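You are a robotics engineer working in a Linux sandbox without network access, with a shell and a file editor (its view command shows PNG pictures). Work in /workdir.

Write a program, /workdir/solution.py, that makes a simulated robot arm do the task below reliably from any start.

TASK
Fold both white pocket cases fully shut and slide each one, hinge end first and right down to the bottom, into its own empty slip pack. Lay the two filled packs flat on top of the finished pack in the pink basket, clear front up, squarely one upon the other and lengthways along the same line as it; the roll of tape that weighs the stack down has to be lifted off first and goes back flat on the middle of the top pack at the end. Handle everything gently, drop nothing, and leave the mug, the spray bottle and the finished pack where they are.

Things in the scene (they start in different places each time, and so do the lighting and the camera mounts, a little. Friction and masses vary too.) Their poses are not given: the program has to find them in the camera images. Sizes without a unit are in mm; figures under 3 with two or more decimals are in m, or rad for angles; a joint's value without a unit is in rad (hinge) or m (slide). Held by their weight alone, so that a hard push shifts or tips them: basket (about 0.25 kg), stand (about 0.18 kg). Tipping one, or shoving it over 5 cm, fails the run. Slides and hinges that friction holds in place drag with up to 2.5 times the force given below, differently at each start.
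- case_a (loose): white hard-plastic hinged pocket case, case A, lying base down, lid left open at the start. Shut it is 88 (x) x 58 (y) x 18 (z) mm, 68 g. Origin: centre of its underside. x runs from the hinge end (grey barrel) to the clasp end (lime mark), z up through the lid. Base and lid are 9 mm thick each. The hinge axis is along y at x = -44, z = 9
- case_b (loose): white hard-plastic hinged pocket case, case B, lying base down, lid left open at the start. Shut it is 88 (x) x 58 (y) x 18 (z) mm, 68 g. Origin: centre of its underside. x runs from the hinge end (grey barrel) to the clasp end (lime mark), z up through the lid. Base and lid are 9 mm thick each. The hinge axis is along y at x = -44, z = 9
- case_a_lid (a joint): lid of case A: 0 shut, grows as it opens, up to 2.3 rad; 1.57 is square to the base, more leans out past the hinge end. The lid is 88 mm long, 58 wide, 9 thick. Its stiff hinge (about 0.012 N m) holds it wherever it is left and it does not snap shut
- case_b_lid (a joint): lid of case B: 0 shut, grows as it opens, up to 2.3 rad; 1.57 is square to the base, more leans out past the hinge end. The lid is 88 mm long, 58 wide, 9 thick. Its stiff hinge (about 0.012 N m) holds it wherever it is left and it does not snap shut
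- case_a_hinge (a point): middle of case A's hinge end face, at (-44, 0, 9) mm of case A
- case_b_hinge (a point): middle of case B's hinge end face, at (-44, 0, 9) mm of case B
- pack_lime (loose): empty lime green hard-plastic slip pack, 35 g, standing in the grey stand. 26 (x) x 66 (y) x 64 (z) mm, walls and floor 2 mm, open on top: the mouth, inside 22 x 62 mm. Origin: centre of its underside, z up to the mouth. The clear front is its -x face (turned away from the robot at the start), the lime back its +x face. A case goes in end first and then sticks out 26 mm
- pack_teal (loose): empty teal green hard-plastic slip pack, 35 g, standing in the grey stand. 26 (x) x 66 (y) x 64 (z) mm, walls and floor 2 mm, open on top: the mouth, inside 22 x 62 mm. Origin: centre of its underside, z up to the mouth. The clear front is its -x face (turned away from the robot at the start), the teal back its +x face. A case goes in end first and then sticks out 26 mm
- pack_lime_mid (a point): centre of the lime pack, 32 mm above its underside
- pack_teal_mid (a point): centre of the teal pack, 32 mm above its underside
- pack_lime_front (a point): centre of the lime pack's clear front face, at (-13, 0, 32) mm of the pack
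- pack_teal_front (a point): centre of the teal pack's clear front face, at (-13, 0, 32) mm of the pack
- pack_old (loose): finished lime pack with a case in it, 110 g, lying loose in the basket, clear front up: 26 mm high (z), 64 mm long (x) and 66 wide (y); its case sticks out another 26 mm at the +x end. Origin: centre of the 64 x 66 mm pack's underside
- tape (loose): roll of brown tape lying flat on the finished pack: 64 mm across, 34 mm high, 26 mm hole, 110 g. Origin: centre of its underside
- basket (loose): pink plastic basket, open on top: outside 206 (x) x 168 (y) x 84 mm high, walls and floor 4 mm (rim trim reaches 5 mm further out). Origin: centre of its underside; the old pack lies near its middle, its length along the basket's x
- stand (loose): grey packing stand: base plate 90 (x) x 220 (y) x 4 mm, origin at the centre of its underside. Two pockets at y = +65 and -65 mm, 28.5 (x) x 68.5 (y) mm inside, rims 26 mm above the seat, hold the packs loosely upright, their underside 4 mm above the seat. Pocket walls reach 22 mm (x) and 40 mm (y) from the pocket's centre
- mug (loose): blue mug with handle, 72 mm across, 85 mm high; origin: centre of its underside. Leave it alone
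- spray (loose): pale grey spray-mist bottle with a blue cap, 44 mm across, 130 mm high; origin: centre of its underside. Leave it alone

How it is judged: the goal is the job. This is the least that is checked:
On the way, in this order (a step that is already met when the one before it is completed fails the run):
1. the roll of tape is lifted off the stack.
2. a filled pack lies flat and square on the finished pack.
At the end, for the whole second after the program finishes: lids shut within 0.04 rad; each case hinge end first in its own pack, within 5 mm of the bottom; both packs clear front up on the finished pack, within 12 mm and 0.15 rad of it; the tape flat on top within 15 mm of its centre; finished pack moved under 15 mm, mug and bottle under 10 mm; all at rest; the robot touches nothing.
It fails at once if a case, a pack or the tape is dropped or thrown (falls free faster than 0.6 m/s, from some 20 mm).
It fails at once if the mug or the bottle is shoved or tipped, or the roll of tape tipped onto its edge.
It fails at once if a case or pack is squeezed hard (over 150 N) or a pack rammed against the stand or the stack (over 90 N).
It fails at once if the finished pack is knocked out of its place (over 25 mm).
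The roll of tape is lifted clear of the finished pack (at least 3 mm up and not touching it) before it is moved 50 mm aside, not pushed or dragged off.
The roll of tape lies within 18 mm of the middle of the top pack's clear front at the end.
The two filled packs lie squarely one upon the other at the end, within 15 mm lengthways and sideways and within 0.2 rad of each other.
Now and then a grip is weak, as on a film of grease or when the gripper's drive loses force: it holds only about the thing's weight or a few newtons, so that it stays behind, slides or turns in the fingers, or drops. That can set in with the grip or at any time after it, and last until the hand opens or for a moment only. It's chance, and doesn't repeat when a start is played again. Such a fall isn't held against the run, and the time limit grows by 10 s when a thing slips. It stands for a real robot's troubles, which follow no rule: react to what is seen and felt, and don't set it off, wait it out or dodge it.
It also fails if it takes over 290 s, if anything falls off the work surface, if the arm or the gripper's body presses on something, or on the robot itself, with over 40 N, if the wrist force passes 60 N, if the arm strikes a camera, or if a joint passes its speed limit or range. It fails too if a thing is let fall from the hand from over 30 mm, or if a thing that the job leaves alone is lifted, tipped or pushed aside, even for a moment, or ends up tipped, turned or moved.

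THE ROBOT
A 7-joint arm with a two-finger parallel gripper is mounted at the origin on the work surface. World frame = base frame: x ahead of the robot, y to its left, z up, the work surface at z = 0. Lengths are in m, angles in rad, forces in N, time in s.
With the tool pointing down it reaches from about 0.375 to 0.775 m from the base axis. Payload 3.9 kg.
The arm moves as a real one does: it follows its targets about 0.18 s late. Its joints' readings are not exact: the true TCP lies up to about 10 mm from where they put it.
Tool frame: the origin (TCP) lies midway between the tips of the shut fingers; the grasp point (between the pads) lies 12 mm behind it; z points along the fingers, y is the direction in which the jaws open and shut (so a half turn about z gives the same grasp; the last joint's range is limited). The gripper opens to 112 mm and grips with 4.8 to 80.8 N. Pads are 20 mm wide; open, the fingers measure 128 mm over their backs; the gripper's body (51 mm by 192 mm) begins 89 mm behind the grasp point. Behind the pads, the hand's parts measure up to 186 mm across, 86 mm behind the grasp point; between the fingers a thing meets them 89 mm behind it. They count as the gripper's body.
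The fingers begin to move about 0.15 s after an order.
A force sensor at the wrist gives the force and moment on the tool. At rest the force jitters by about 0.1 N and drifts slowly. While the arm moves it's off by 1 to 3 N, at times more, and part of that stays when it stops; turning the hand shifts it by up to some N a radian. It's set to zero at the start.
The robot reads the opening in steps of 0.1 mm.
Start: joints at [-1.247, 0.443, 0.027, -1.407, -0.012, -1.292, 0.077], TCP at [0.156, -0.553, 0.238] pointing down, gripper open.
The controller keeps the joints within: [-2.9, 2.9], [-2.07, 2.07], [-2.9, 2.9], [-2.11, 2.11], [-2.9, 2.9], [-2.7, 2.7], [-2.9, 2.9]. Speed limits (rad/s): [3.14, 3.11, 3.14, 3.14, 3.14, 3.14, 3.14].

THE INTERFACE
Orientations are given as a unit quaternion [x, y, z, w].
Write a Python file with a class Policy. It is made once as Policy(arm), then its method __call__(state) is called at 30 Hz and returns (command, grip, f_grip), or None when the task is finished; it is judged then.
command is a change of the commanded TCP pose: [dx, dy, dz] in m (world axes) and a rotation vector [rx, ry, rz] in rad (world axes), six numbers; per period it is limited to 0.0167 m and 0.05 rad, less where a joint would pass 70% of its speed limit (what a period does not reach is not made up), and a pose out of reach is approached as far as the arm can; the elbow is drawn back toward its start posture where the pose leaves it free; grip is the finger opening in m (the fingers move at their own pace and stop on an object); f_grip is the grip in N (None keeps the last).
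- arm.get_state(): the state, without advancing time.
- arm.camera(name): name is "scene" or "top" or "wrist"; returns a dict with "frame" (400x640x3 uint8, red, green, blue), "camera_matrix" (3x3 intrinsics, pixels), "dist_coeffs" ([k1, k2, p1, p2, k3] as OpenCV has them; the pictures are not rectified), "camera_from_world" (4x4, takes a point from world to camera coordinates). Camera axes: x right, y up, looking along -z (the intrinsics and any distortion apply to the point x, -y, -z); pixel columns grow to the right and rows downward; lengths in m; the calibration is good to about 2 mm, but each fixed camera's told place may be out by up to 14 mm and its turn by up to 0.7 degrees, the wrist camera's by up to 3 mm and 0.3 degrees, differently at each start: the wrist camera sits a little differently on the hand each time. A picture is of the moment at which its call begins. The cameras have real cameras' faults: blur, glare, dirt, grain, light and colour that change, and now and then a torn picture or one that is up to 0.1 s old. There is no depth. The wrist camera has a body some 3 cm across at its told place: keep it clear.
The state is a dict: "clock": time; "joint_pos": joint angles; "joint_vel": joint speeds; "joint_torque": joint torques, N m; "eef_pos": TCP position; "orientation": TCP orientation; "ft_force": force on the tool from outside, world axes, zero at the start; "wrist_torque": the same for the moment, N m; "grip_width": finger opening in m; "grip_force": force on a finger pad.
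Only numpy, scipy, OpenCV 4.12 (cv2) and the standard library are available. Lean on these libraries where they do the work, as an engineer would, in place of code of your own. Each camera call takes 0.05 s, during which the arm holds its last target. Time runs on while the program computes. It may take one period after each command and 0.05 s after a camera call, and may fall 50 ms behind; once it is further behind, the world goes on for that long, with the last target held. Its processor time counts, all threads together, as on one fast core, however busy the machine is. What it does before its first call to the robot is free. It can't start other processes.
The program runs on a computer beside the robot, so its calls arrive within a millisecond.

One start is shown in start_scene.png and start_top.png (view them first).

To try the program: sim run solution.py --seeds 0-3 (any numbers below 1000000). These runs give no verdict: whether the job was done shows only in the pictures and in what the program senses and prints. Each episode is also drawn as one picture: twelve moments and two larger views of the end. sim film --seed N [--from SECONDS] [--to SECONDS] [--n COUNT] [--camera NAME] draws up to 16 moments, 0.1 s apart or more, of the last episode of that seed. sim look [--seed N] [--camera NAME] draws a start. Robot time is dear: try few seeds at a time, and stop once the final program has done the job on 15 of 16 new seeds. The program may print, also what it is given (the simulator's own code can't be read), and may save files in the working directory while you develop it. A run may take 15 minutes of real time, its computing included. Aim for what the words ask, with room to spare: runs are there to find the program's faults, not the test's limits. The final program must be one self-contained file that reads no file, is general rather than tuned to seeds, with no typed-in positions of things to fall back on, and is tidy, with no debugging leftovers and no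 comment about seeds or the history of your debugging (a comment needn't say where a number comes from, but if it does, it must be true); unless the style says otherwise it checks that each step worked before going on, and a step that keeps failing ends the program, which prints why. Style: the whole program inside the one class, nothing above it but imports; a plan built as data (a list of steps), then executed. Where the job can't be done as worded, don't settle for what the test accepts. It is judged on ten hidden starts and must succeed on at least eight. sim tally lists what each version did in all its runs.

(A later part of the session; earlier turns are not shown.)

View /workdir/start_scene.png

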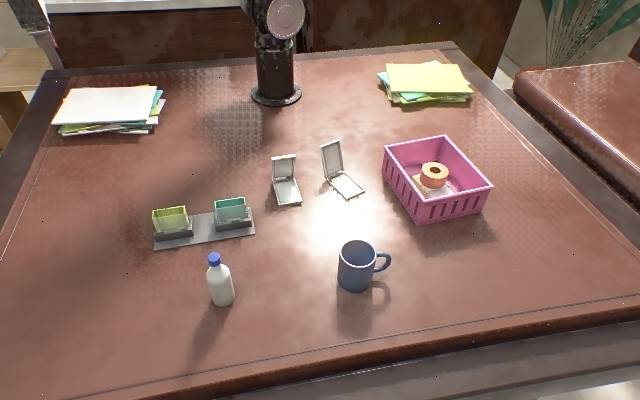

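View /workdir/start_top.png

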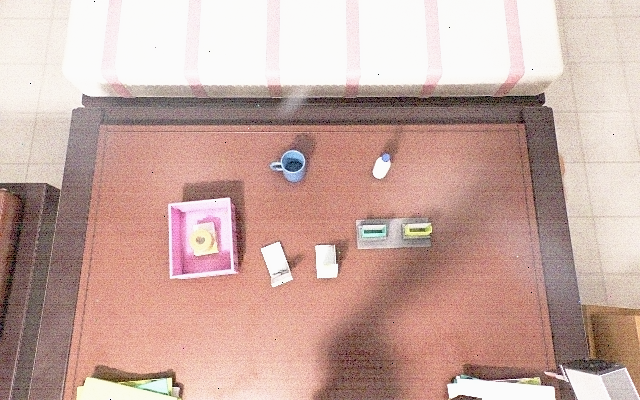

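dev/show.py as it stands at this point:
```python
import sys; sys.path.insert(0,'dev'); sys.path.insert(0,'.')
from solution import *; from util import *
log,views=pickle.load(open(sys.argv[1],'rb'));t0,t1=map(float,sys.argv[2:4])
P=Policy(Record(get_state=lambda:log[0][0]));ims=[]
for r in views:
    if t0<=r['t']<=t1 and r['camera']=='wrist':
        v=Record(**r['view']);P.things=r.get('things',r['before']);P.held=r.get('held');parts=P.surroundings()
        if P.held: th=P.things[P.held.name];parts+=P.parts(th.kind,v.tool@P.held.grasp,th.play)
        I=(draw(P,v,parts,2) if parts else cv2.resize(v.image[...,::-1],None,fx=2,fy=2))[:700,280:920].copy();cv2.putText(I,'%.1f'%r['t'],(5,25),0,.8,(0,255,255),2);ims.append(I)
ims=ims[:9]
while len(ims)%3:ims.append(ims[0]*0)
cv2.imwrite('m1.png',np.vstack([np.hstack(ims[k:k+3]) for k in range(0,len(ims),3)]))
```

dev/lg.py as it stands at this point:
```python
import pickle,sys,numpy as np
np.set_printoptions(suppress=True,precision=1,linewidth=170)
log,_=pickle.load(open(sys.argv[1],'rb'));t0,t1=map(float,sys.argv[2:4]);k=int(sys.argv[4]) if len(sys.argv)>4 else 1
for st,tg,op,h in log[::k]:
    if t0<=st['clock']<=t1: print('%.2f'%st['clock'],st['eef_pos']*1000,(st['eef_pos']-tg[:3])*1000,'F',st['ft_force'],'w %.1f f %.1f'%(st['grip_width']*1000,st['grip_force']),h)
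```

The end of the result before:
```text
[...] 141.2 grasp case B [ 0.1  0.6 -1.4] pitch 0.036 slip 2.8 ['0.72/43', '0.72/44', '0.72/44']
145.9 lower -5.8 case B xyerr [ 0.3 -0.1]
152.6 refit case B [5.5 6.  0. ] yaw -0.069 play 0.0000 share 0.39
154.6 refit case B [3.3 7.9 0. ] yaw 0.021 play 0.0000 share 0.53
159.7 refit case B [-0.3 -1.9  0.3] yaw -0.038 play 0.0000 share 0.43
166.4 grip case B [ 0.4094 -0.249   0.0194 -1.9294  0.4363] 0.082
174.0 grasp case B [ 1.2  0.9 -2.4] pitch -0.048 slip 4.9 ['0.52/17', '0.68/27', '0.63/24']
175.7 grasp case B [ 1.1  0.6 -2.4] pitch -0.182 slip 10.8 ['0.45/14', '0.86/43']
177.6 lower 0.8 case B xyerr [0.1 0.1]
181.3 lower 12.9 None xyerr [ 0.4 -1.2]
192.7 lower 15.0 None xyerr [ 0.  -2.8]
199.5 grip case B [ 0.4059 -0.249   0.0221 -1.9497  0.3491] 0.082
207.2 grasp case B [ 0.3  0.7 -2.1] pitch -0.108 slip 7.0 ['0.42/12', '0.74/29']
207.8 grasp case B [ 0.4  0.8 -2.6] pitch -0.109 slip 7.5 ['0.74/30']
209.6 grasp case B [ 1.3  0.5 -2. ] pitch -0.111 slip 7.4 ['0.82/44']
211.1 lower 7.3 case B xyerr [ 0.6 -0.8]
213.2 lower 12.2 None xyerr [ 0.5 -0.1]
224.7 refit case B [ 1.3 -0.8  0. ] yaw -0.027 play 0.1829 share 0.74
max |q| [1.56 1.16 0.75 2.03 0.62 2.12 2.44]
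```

```bash
cd /workdir; f=data/run_223270662.pkl; python3 dev/show.py $f 108 153; python3 dev/lg.py $f 113 116.5 4; sim film --seed 3 --from 135 --to 160 --n 12 --camera wrist
```

View /workdir/m1.png

```text
113.21 [ 554.3 -196.5  151.4] [ 0.7 -0.4  1.9] F [1.2 0.2 2.7] w 57.7 f 20.0 case B
113.34 [ 553.9 -196.4  148.6] [ 0.4 -0.2 -0.8] F [ 1.8 -0.8  1.7] w 57.7 f 20.0 case B
113.47 [ 552.3 -196.3  147.7] [-1.2 -0.2 -1.7] F [ 1.2 -0.7  9.5] w 57.7 f 20.0 case B
113.61 [ 552.3 -196.3  147.6] [-1.2 -0.2 -1.8] F [ 1.4 -0.6 10.2] w 57.7 f 20.0 case B
113.74 [ 552.3 -196.3  147.6] [-1.2 -0.2 -1.8] F [ 1.5 -0.4 10.1] w 57.7 f 20.0 case B
113.88 [ 552.3 -196.3  147.6] [-1.2 -0.2 -1.9] F [ 1.4 -0.4  9.8] w 57.7 f 20.0 case B
114.01 [ 552.3 -196.3  147.5] [-1.2 -0.1 -1.9] F [ 1.5 -0.5  9.8] w 57.7 f 20.0 case B
114.14 [ 552.3 -196.3  147.6] [-1.2 -0.1 -1.9] F [ 1.4 -0.5  9.8] w 57.7 f 20.0 case B
114.28 [ 552.3 -196.3  147.5] [-1.2 -0.1 -1.9] F [ 1.4 -0.5  9.7] w 57.7 f 20.0 case B
114.41 [ 552.2 -196.2  147.6] [-1.4 -0.1 -1.8] F [ 1.4 -0.7  8.2] w 57.7 f 20.0 case B
114.54 [ 552.  -196.2  147.6] [-1.5 -0.1 -1.8] F [ 1.6 -1.   6.5] w 57.7 f 20.0 case B
114.67 [ 552.3 -196.1  147.8] [-1.2  0.1 -1.6] F [ 0.9 -1.1  2.6] w 57.7 f 20.0 case B
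114.81 [ 552.7 -195.3  149.4] [-0.8  0.8 -0. ] F [-0.3 -0.2 -0.4] w 57.7 f 20.0 case B
114.94 [ 553.8 -195.6  152.2] [0.2 0.6 2.8] F [-0.2  0.5 -0.2] w 57.7 f 20.0 case B
115.08 [ 554.5 -195.7  153.5] [0.9 0.4 4.1] F [-0.1  0.6  0. ] w 57.7 f 20.0 case B
115.21 [ 554.6 -195.8  153.8] [1.  0.4 5. ] F [-0.2  0.5 -0.3] w 57.7 f 20.0 case B
115.34 [ 554.6 -195.6  153.8] [1.  0.5 5.8] F [-0.  -0.  -0.1] w 57.7 f 20.0 case B
115.47 [ 554.7 -195.9  153.6] [1.2 0.2 6.4] F [-0.3  1.   1.7] w 57.7 f 20.0 case B
115.61 [ 554.5 -196.1  152. ] [0.9 0.  5.6] F [-0.6  1.4  2. ] w 57.7 f 20.0 case B
115.74 [ 554.  -196.2  150.2] [ 0.4 -0.1  4.6] F [-0.4  0.9  1.8] w 57.7 f 20.0 case B
115.88 [ 553.6 -196.9  149. ] [ 0.  -0.7  4.2] F [-0.1  1.1  1.9] w 57.7 f 20.0 case B
116.01 [ 553.5 -197.1  148. ] [-0.1 -1.   4. ] F [-0.1  1.5  2. ] w 57.7 f 20.0 case B
116.14 [ 553.3 -197.2  147.6] [-0.2 -1.1 -1.2] F [0.2 2.  4.7] w 57.7 f 20.0 case B
116.28 [ 552.7 -197.1  147.8] [-0.8 -1.  -5.6] F [0.3 0.4 0.7] w 57.7 f 20.0 case B
116.41 [ 552.  -197.1  150.5] [-1.5 -1.  -3.3] F [ 0.2  0.4 -0.1] w 57.7 f 20.0 case B
picture: /workdir/pics/part_1_3.png
```

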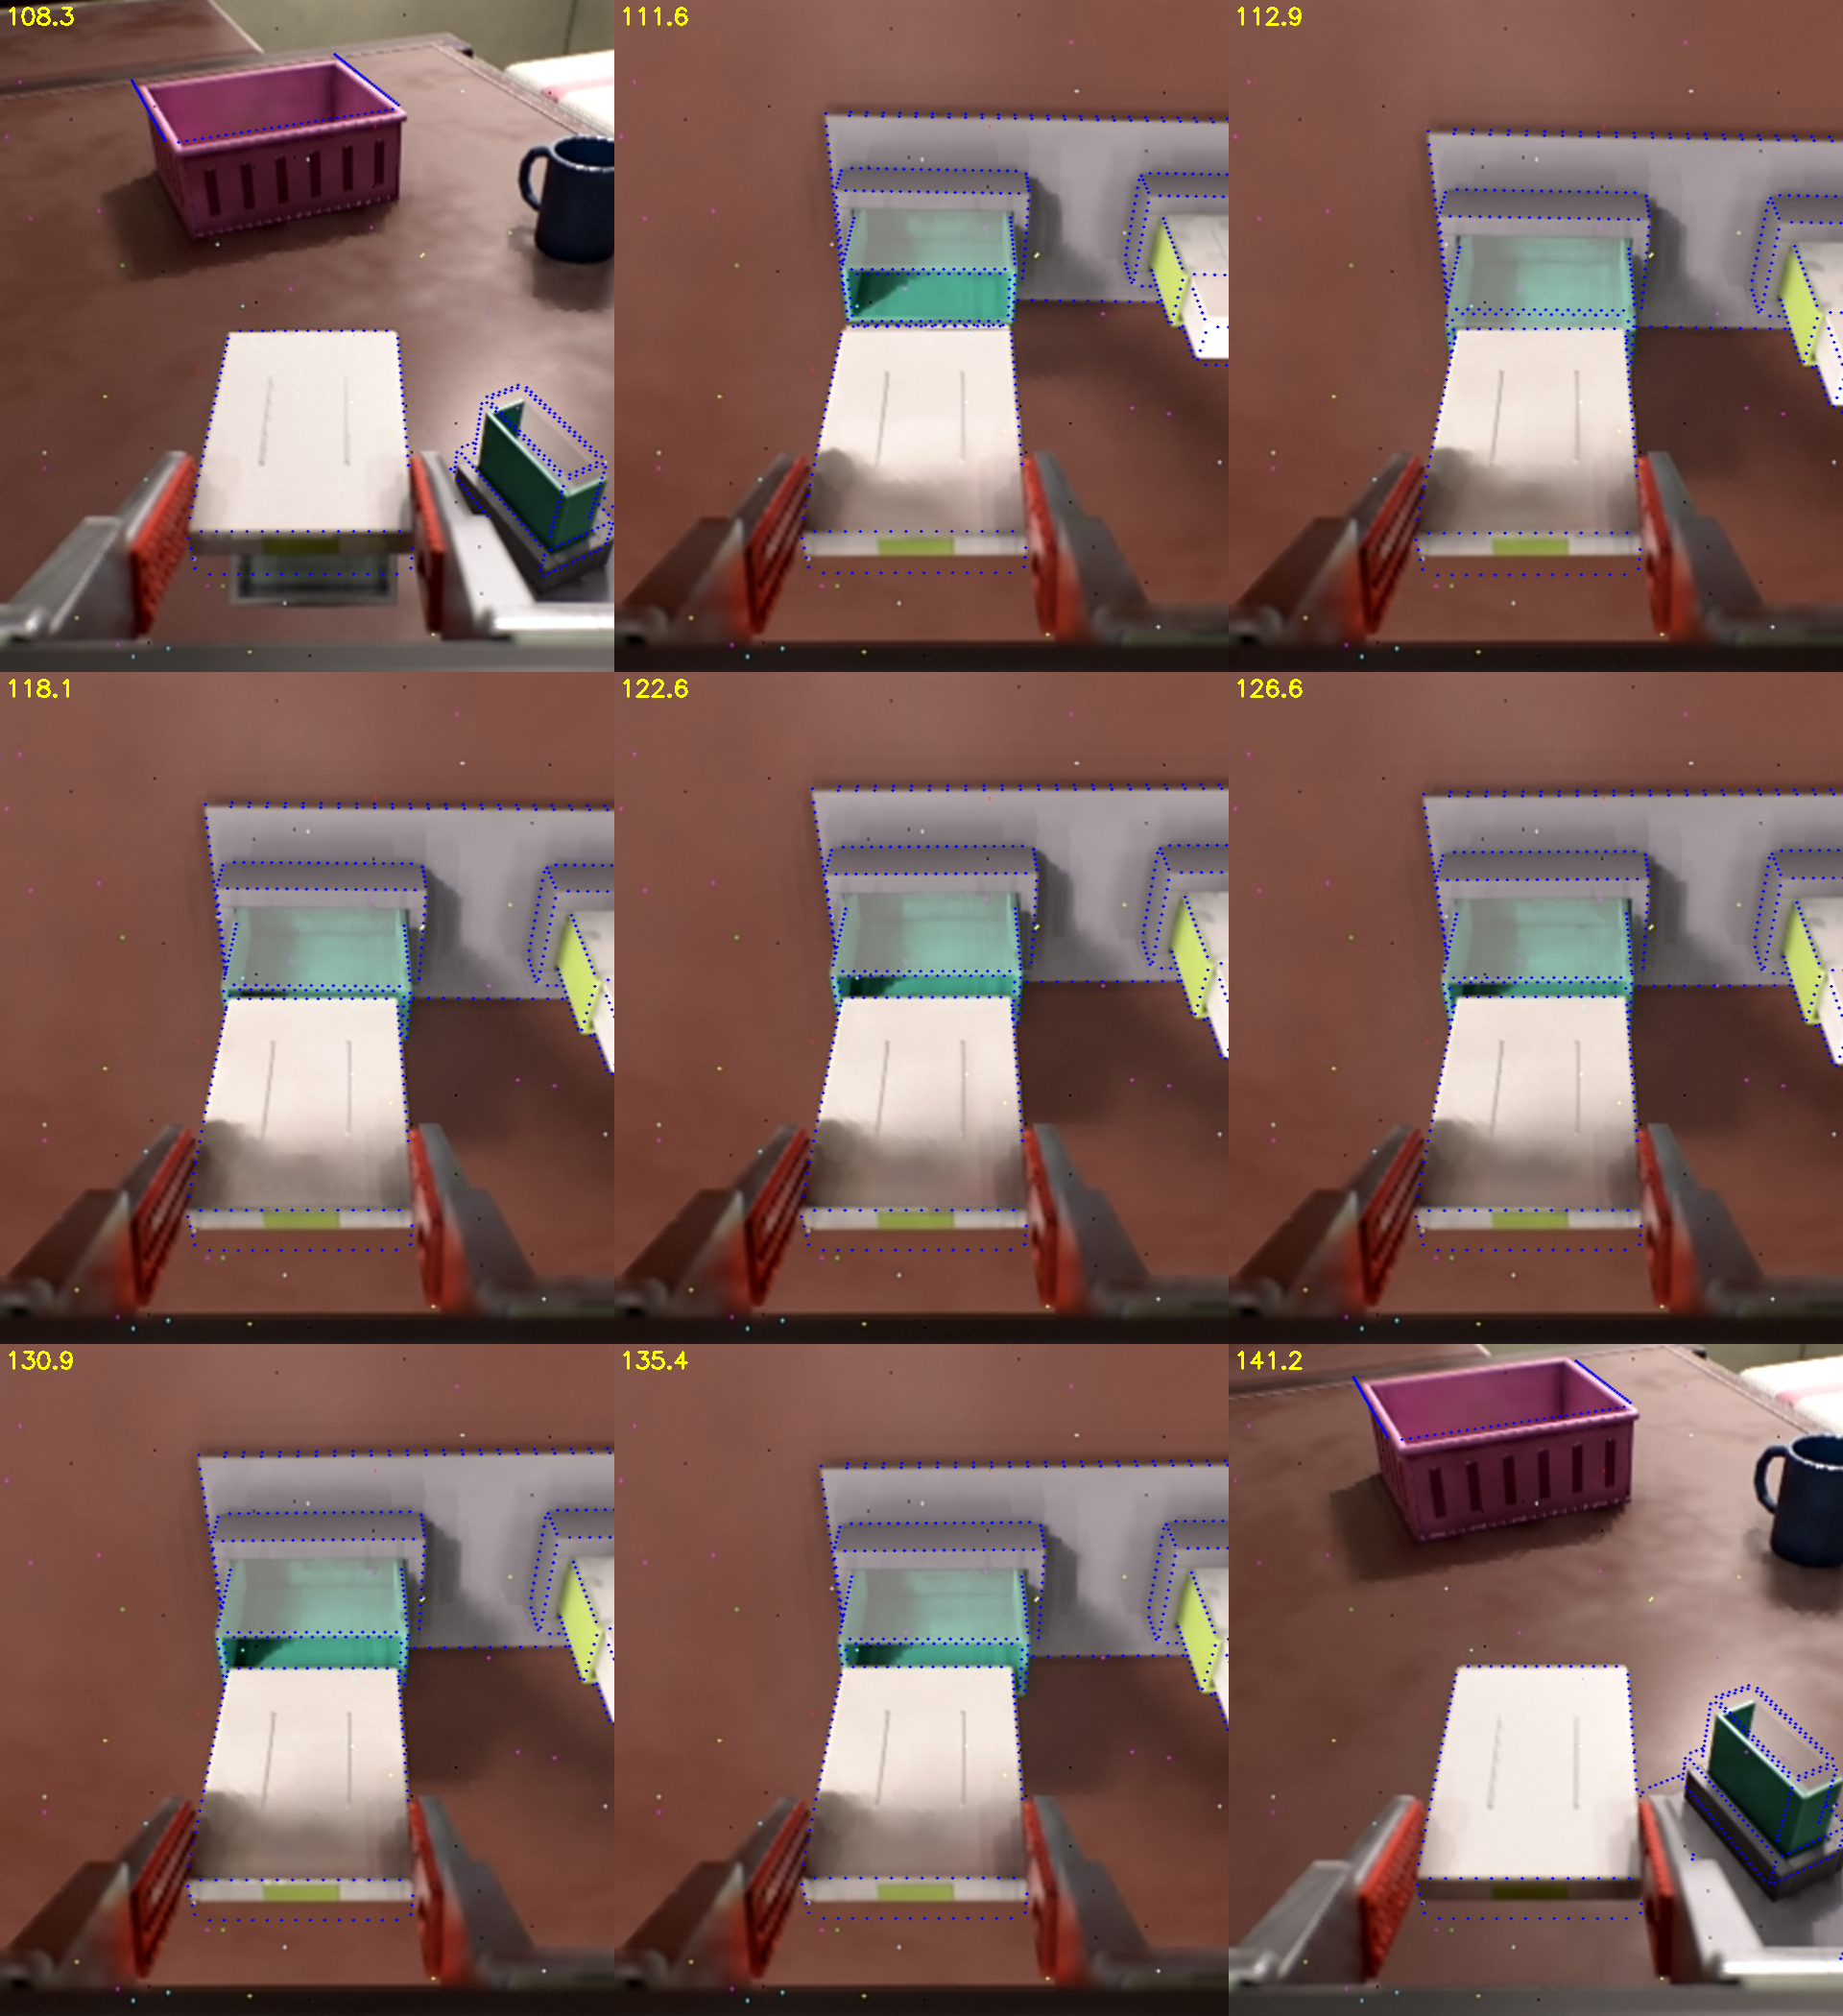

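View /workdir/pics/part_1_3.png

```bash
cd /workdir; f=data/run_223270662.pkl; python3 dev/show.py $f 152 190;  python3 - <<EOF
import pickle,numpy as np
np.set_printoptions(suppress=True,precision=1,linewidth=170)
log,_=pickle.load(open('$f','rb'));last=-9
F=np.array([l[0]['ft_force'] for l in log]);n=np.linalg.norm(F,axis=1)
for i in range(len(log)):
    if n[i]>12 and n[i]==n[max(0,i-30):i+30].max(): print('%.1f'%log[i][0]['clock'],F[i],log[i][3],(log[i][0]['eef_pos']*1000))
EOF
```

View /workdir/m1.png

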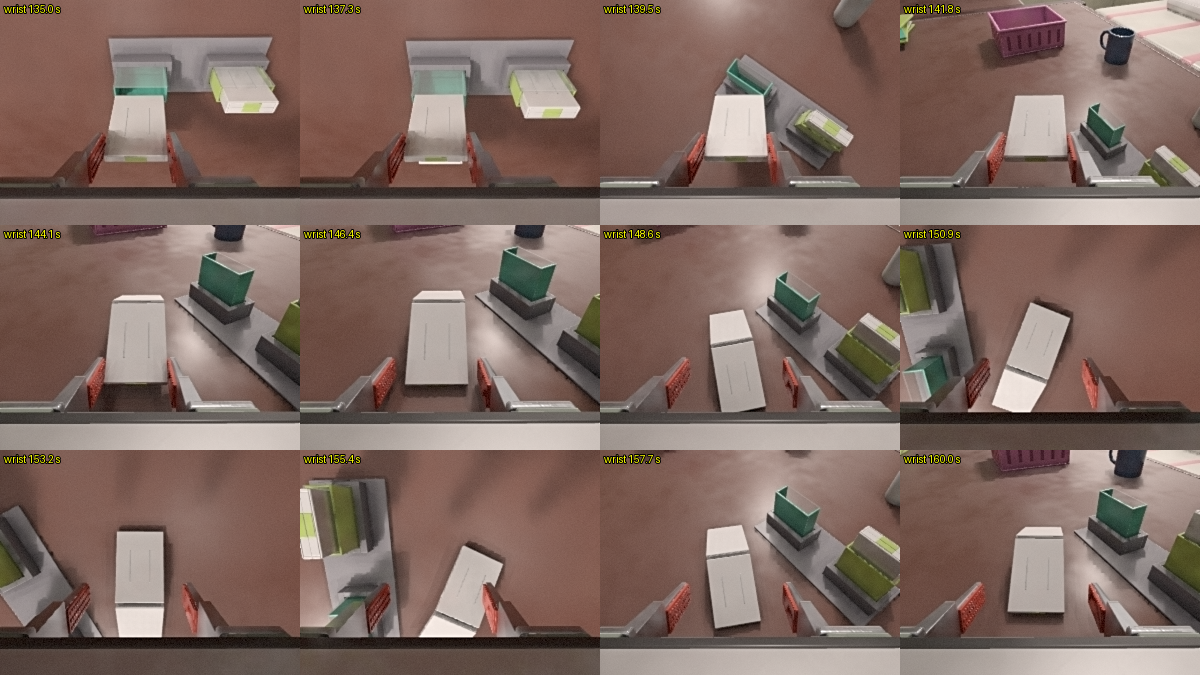

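```text
50.9 [-1.9  3.9 13.3] None [ 408.6 -252.     8.2]
98.6 [-1.3  4.2 15.8] None [ 409.7 -251.7    8.5]
181.2 [ 2.2  7.3 35.1] None [ 409.7 -253.    36.3]
192.6 [-2.7  3.1 38.3] None [ 412.6 -240.7   41.2]
211.0 [-0.7  2.9 23.7] case B [ 410.4 -252.7   17.8]
213.2 [-1.1  5.7 36.2] None [ 409.8 -251.8   36.1]
225.6 [-3.9  5.8 59.2] None [ 416.2 -237.2   42.3]
```

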